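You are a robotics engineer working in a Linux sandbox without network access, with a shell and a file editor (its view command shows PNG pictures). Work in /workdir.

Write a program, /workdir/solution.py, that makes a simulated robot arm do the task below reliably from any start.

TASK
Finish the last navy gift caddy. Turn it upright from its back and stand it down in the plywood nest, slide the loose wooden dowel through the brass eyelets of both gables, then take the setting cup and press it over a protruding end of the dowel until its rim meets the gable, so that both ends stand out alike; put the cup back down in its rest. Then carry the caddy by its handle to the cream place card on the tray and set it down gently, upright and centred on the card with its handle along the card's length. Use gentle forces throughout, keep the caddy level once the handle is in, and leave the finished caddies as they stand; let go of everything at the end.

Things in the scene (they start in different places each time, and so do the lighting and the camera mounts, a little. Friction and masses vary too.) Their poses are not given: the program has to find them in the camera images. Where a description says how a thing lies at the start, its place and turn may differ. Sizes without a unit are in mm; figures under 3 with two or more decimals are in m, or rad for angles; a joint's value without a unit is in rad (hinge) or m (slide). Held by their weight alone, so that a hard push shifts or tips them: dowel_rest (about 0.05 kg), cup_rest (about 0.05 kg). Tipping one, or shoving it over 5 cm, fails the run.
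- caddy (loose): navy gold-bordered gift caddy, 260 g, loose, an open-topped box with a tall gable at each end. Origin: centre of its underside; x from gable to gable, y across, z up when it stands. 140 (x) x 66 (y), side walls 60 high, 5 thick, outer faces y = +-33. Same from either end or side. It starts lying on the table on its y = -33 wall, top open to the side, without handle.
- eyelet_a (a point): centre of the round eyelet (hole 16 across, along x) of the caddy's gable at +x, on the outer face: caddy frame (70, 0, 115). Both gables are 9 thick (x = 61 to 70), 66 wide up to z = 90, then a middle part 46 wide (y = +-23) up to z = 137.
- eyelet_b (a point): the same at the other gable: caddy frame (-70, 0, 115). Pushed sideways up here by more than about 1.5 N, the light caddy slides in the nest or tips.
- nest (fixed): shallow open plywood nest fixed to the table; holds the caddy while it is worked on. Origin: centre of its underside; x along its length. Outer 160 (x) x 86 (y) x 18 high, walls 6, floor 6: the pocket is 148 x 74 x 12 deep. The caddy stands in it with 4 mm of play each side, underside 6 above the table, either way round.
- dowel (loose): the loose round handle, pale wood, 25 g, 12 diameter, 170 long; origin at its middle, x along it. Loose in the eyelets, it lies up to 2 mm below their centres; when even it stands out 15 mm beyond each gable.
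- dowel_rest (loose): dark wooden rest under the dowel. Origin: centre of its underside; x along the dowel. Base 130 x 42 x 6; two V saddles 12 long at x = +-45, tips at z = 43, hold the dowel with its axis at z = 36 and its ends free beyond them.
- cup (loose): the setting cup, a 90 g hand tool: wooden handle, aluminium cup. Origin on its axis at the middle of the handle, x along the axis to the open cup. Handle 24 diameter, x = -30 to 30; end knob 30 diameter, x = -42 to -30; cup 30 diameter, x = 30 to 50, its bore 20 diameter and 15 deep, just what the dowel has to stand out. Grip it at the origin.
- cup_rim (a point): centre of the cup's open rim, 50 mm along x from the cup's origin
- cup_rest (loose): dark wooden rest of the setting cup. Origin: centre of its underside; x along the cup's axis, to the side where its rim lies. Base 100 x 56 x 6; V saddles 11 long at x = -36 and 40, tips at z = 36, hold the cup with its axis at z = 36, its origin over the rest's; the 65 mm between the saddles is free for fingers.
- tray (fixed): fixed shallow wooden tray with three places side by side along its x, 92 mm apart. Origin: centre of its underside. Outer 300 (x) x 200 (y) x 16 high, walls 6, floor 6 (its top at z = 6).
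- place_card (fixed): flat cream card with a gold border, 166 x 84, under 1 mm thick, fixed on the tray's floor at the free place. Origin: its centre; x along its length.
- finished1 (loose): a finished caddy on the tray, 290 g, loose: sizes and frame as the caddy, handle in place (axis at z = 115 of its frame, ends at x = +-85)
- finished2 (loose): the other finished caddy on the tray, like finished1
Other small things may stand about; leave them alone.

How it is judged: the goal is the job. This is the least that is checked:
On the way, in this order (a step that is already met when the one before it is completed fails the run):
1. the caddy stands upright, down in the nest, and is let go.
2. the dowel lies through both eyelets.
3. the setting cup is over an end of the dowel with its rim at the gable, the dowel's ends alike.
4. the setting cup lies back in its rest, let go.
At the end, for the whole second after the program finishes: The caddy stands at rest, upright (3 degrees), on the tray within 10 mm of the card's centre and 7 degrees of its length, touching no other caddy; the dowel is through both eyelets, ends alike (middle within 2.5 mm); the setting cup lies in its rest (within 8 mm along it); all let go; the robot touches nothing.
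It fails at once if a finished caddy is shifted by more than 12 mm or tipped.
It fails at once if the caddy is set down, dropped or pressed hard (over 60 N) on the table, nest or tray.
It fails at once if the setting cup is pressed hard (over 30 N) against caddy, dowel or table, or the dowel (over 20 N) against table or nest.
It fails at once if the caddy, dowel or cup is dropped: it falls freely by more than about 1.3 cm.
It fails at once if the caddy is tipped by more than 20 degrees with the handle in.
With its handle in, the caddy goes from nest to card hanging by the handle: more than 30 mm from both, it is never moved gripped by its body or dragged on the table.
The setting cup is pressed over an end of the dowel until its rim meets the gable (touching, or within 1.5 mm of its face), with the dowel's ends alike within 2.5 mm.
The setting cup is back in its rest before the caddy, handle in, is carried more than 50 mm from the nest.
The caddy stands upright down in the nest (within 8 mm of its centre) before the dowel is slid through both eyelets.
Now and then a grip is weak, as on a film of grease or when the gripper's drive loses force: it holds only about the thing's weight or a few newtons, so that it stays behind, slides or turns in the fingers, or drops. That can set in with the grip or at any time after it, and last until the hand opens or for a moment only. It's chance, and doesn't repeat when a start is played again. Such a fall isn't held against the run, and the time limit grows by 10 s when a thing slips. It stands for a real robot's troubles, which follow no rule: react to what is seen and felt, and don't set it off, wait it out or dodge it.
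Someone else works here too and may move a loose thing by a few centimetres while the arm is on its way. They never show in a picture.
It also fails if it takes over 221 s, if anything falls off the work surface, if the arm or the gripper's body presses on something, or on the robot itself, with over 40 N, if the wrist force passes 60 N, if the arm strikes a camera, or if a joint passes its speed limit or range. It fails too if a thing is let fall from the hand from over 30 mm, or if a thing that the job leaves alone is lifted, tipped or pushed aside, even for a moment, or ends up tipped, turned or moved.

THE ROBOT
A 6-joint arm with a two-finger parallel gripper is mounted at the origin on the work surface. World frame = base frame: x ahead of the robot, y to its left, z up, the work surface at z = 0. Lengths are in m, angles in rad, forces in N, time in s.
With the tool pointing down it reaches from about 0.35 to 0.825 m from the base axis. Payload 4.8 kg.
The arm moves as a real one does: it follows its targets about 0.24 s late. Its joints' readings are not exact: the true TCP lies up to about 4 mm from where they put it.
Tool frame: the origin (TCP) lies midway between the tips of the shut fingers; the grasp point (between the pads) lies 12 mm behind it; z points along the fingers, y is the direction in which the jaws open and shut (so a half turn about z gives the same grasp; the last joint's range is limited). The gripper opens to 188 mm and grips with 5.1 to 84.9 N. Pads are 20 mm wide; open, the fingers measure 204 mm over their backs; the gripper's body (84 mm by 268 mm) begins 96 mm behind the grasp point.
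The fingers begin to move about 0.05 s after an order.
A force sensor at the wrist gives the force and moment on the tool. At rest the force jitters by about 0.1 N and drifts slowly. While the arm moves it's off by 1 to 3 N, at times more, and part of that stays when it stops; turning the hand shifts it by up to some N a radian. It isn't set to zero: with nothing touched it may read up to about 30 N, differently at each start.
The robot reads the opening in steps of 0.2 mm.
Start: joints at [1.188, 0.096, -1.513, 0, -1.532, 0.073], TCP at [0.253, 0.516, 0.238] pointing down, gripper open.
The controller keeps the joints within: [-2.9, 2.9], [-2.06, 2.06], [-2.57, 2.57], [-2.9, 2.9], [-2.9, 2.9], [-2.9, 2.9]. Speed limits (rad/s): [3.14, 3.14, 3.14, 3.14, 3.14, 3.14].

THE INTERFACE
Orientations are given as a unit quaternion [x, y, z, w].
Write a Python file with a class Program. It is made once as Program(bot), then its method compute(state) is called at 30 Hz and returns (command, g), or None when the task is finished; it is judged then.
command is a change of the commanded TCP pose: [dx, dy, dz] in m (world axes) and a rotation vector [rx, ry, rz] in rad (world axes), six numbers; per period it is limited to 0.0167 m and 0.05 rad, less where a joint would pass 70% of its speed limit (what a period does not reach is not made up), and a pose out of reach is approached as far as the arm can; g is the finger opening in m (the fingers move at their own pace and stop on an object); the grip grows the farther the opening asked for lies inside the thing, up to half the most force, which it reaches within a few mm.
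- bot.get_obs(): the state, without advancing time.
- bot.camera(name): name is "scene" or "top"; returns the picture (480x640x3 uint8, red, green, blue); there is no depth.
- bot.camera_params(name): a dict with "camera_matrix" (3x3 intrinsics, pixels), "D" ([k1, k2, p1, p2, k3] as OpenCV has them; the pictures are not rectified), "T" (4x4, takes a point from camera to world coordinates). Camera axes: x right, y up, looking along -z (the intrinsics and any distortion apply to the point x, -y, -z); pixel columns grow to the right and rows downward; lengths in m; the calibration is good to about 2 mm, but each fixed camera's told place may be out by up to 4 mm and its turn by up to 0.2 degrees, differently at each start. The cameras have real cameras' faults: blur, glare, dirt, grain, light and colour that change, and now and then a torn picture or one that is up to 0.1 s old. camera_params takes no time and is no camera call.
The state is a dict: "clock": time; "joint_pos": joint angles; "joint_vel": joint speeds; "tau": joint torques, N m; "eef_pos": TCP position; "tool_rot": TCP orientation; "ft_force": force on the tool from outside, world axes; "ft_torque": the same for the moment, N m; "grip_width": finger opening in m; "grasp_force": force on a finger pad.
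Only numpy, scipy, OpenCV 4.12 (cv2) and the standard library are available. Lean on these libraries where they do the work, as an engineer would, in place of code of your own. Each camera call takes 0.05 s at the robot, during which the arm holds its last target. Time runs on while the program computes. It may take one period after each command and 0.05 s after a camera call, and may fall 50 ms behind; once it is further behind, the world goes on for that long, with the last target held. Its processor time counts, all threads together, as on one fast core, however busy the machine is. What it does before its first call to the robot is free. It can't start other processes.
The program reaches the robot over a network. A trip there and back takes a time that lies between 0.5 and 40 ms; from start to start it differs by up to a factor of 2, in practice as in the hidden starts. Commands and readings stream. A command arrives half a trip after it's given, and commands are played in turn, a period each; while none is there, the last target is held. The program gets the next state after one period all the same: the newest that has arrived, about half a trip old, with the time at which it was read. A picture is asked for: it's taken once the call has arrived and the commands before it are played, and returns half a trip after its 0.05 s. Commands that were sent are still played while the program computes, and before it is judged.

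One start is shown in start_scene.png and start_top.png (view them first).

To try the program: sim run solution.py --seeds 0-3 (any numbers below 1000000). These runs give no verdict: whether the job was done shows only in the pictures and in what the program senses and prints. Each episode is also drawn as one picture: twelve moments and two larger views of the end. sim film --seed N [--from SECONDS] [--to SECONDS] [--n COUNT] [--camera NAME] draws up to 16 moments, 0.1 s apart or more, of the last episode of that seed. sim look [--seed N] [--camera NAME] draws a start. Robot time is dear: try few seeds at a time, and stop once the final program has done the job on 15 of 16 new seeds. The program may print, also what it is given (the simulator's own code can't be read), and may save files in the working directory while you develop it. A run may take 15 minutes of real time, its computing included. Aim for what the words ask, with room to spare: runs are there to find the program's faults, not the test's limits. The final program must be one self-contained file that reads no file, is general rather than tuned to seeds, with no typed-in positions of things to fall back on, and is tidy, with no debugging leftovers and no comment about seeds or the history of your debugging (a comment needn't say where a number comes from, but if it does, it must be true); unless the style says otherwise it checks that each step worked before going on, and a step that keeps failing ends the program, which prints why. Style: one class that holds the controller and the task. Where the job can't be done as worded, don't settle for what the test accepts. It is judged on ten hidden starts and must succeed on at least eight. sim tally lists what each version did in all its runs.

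View /workdir/start_scene.png

View /workdir/start_top.png

```bash
cd /workdir; ls -la; sim --help; sim run --help; sim look --help; sim film --help; nproc; python3 -c "import scipy,numpy,cv2;print(scipy.__version__,numpy.__version__,cv2.__version__)"; pip list 2>/dev/null
```

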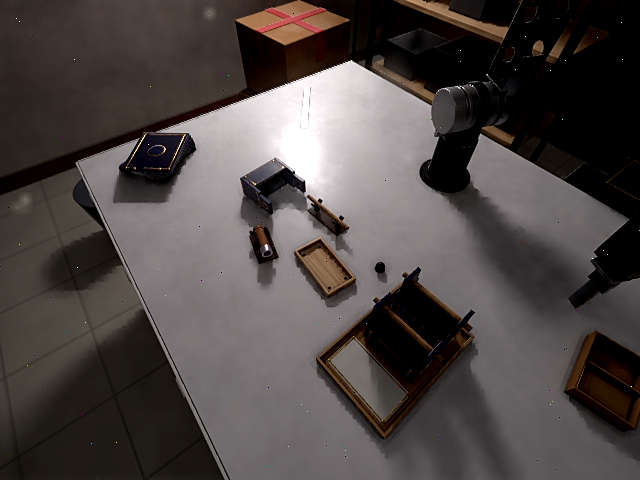

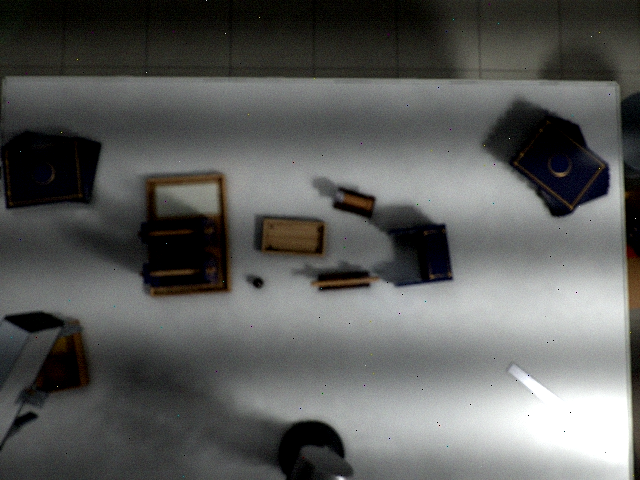

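```text
total 832
drwxr-xr-x  3 agent agent   4096 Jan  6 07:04 .
drwxr-xr-x 23 root  root    4096 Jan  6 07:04 ..
drwxr-xr-x  2 agent agent   4096 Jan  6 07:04 pics
-rw-r--r--  1 agent agent 316250 Jan  1  1970 start_scene.png
-rw-r--r--  1 agent agent 517400 Jan  1  1970 start_top.png
usage: sim [-h] {run,look,film,tally} ...

positional arguments:
  {run,look,film,tally}

options:
  -h, --help            show this help message and exit
usage: sim run [-h] [--seeds SEEDS] [--film] program

positional arguments:
  program

options:
  -h, --help     show this help message and exit
  --seeds SEEDS
  --film
usage: sim look [-h] [--seed SEED] [--camera CAMERA]

options:
  -h, --help       show this help message and exit
  --seed SEED
  --camera CAMERA
usage: sim film [-h] [--seed SEED] [--from START] [--to STOP] [--n N]
                [--camera CAMERA]

options:
  -h, --help       show this help message and exit
  --seed SEED
  --from START
  --to STOP
  --n N
  --camera CAMERA
4
1.16.1 2.3.5 4.12.0
```

```bash
cd /workdir; ls pics; sim tally; for s in 1 2 3; do sim look --seed $s; done; sim look --seed 1 --camera top; ls pics
```

```text
no runs yet
picture: /workdir/pics/look_1.png
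picture: /workdir/pics/look_2.png
picture: /workdir/pics/look_3.png
picture: /workdir/pics/look_4.png
look_1.png
look_2.png
look_3.png
look_4.png
```

View /workdir/pics/look_1.png

View /workdir/pics/look_2.png

View /workdir/pics/look_4.png

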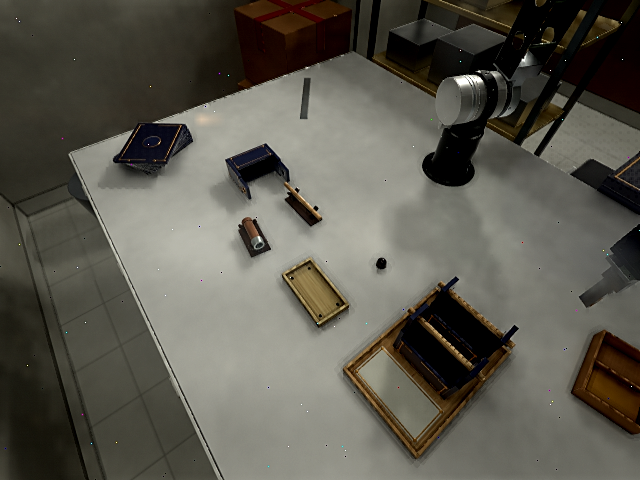

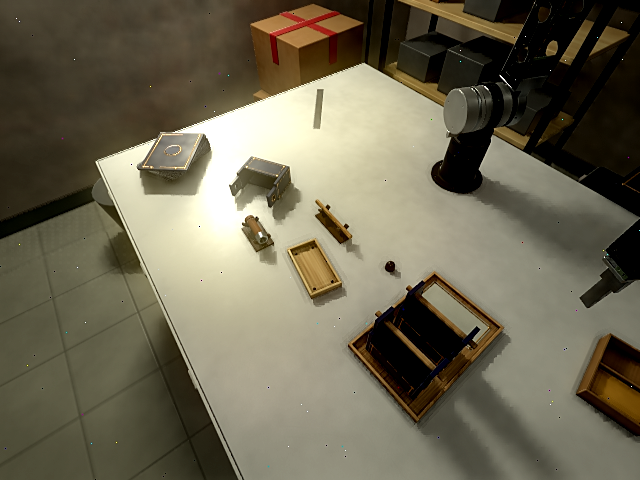

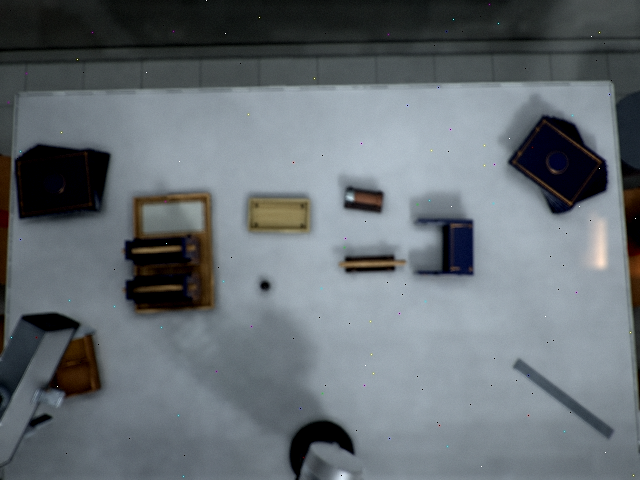

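```bash
cd /workdir; mkdir -p data dev; cat > dev/cap.py <<'E'
import numpy as np, pickle, time, os, glob
class Program:
    def __init__(s, bot):
        s.bot=bot
        o=bot.get_obs()
        d={'obs':o}
        for c in ('scene','top'):
            d[c+'_p']=bot.camera_params(c)
            d[c]=[bot.camera(c) for i in range(5)]
        n=len(glob.glob('/workdir/data/cap_*.pkl'))
        pickle.dump(d,open('/workdir/data/cap_%03d.pkl'%n,'wb'))
        print(n,o if n==0 else '', d['scene_p'] if n<2 else '', d['top_p'] if n<2 else '')
    def compute(s,st): return None
E
time sim run dev/cap.py --seeds 0-0; ls data pics
```

```text
seed 0: ran (1.87 s)
  peaks (forces smoothed over 0.04 s; joint_speed as a share of its limit): {'wrist_N': 0.06, 'joint_speed': 0.0}
  printed:
    0 {'clock': 0.0, 'joint_pos': array([ 1.18744007,  0.10126357, -1.51324506,  0.00464143, -1.52814079,
            0.07319955]), 'joint_vel': array([ 1.50387557e-03, -6.42323804e-04, -1.00801682e-03, -6.70045669e-04,
           -2.72436111e-03,  8.56356603e-05]), 'tau': array([ 5.65859351e-03, -2.26353589e+01,  2.57559707e+01, -1.22451198e+00,
           -7.45605858e-03,  2.75768345e-03]), 'eef_pos': array([0.2522746 , 0.51809455, 0.23534775]), 'tool_rot': array([ 0.84883184,  0.52865759, -0.0017934 , -0.00156159]), 'ft_force': array([  8.33280686,  16.18368972, -27.11839847]), 'ft_torque': array([ 0.37976676, -0.48448767, -0.17160186]), 'grasp_force': 0.0, 'grip_width': 0.18821200000000002} {'camera_matrix': array([[330.26666667,   0.        , 319.5       ],
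           [  0.        , 330.26666667, 239.5       ],
           [  0.        ,   0.        ,   1.        ]]), 'D': array([-0.0033,  0.0014,  0.    ,  0.    ,  0.    ]), 'T': array([[-0.82324535, -0.45290362,  0.3422651 ,  0.82302497],
           [ 0.56765108, -0.66341167,  0.48750097,  0.42708562],
           [ 0.00627171,  0.59562007,  0.80324181,  0.74972864],
           [ 0.        ,  0.        ,  0.        ,  1.        ]])} {'camera_matrix': array([[463.70666667,   0.        , 321.42      ],
           [  0.        , 463.87333333, 239.59333333],
           [  0.        ,   0.        ,   1.        ]]), 'D': array([ 8.700e-03, -5.664e-02, -3.500e-04,  8.000e-05,  3.764e-02]), 'T': array([[-0.00592875,  0.99651772, -0.0831702 ,  0.44060344],
           [-0.99997992, -0.00572205,  0.00272339, -0.01308199],
           [ 0.002238  ,  0.08318468,  0.99653164,  1.18986259],
           [ 0.        ,  0.        ,  0.        ,  1.        ]])}
1 run
data:
cap_000.pkl

pics:
look_1.png
look_2.png
look_3.png
look_4.png

real	0m6.420s
user	0m0.030s
sys	0m0.006s
```

```bash
cd /workdir; time sim run dev/cap.py --seeds 1-23 | grep -v peaks | tail -20; ls data pics
cat > dev/mont.py <<'E'
import pickle,glob,cv2,numpy as np
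fs=sorted(glob.glob('data/cap_*.pkl'))
for c,box in(('top',(90,130,520,360)),('scene',(190,120,560,470))):
  ims=[]
  for f in fs:
    d=pickle.load(open(f,'rb')); im=np.median(d[c],0).astype(np.uint8)[box[1]:box[3],box[0]:box[2],::-1].copy()
    cv2.putText(im,f[-7:-4],(5,15),0,.5,(0,255,0)); ims.append(im)
  for k in range(0,len(ims),12):
    cv2.imwrite(f'dev/m_{c}{k//12}.png',np.vstack([np.hstack(ims[k+i*4:k+i*4+4]) for i in range(3)]))
E
python3 dev/mont.py
```

```text
    17   
seed 18: ran (1.87 s)
  printed:
    18   
seed 19: ran (1.87 s)
  printed:
    19   
seed 20: ran (1.85 s)
  printed:
    20   
seed 21: ran (1.87 s)
  printed:
    22   
seed 22: ran (1.88 s)
  printed:
    21   
seed 23: ran (1.88 s)
  printed:
    23   
23 run
data:
cap_000.pkl
cap_001.pkl
cap_002.pkl
cap_003.pkl
cap_004.pkl
cap_005.pkl
cap_006.pkl
cap_007.pkl
cap_008.pkl
cap_009.pkl
cap_010.pkl
cap_011.pkl
cap_012.pkl
cap_013.pkl
cap_014.pkl
cap_015.pkl
cap_016.pkl
cap_017.pkl
cap_018.pkl
cap_019.pkl
cap_020.pkl
cap_021.pkl
cap_022.pkl
cap_023.pkl

pics:
look_1.png
look_2.png
look_3.png
look_4.png

real	0m46.640s
user	0m0.025s
sys	0m0.014s
```

View /workdir/dev/m_top0.png

View /workdir/dev/m_top1.png

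View /workdir/dev/m_scene0.png

View /workdir/dev/m_scene1.png

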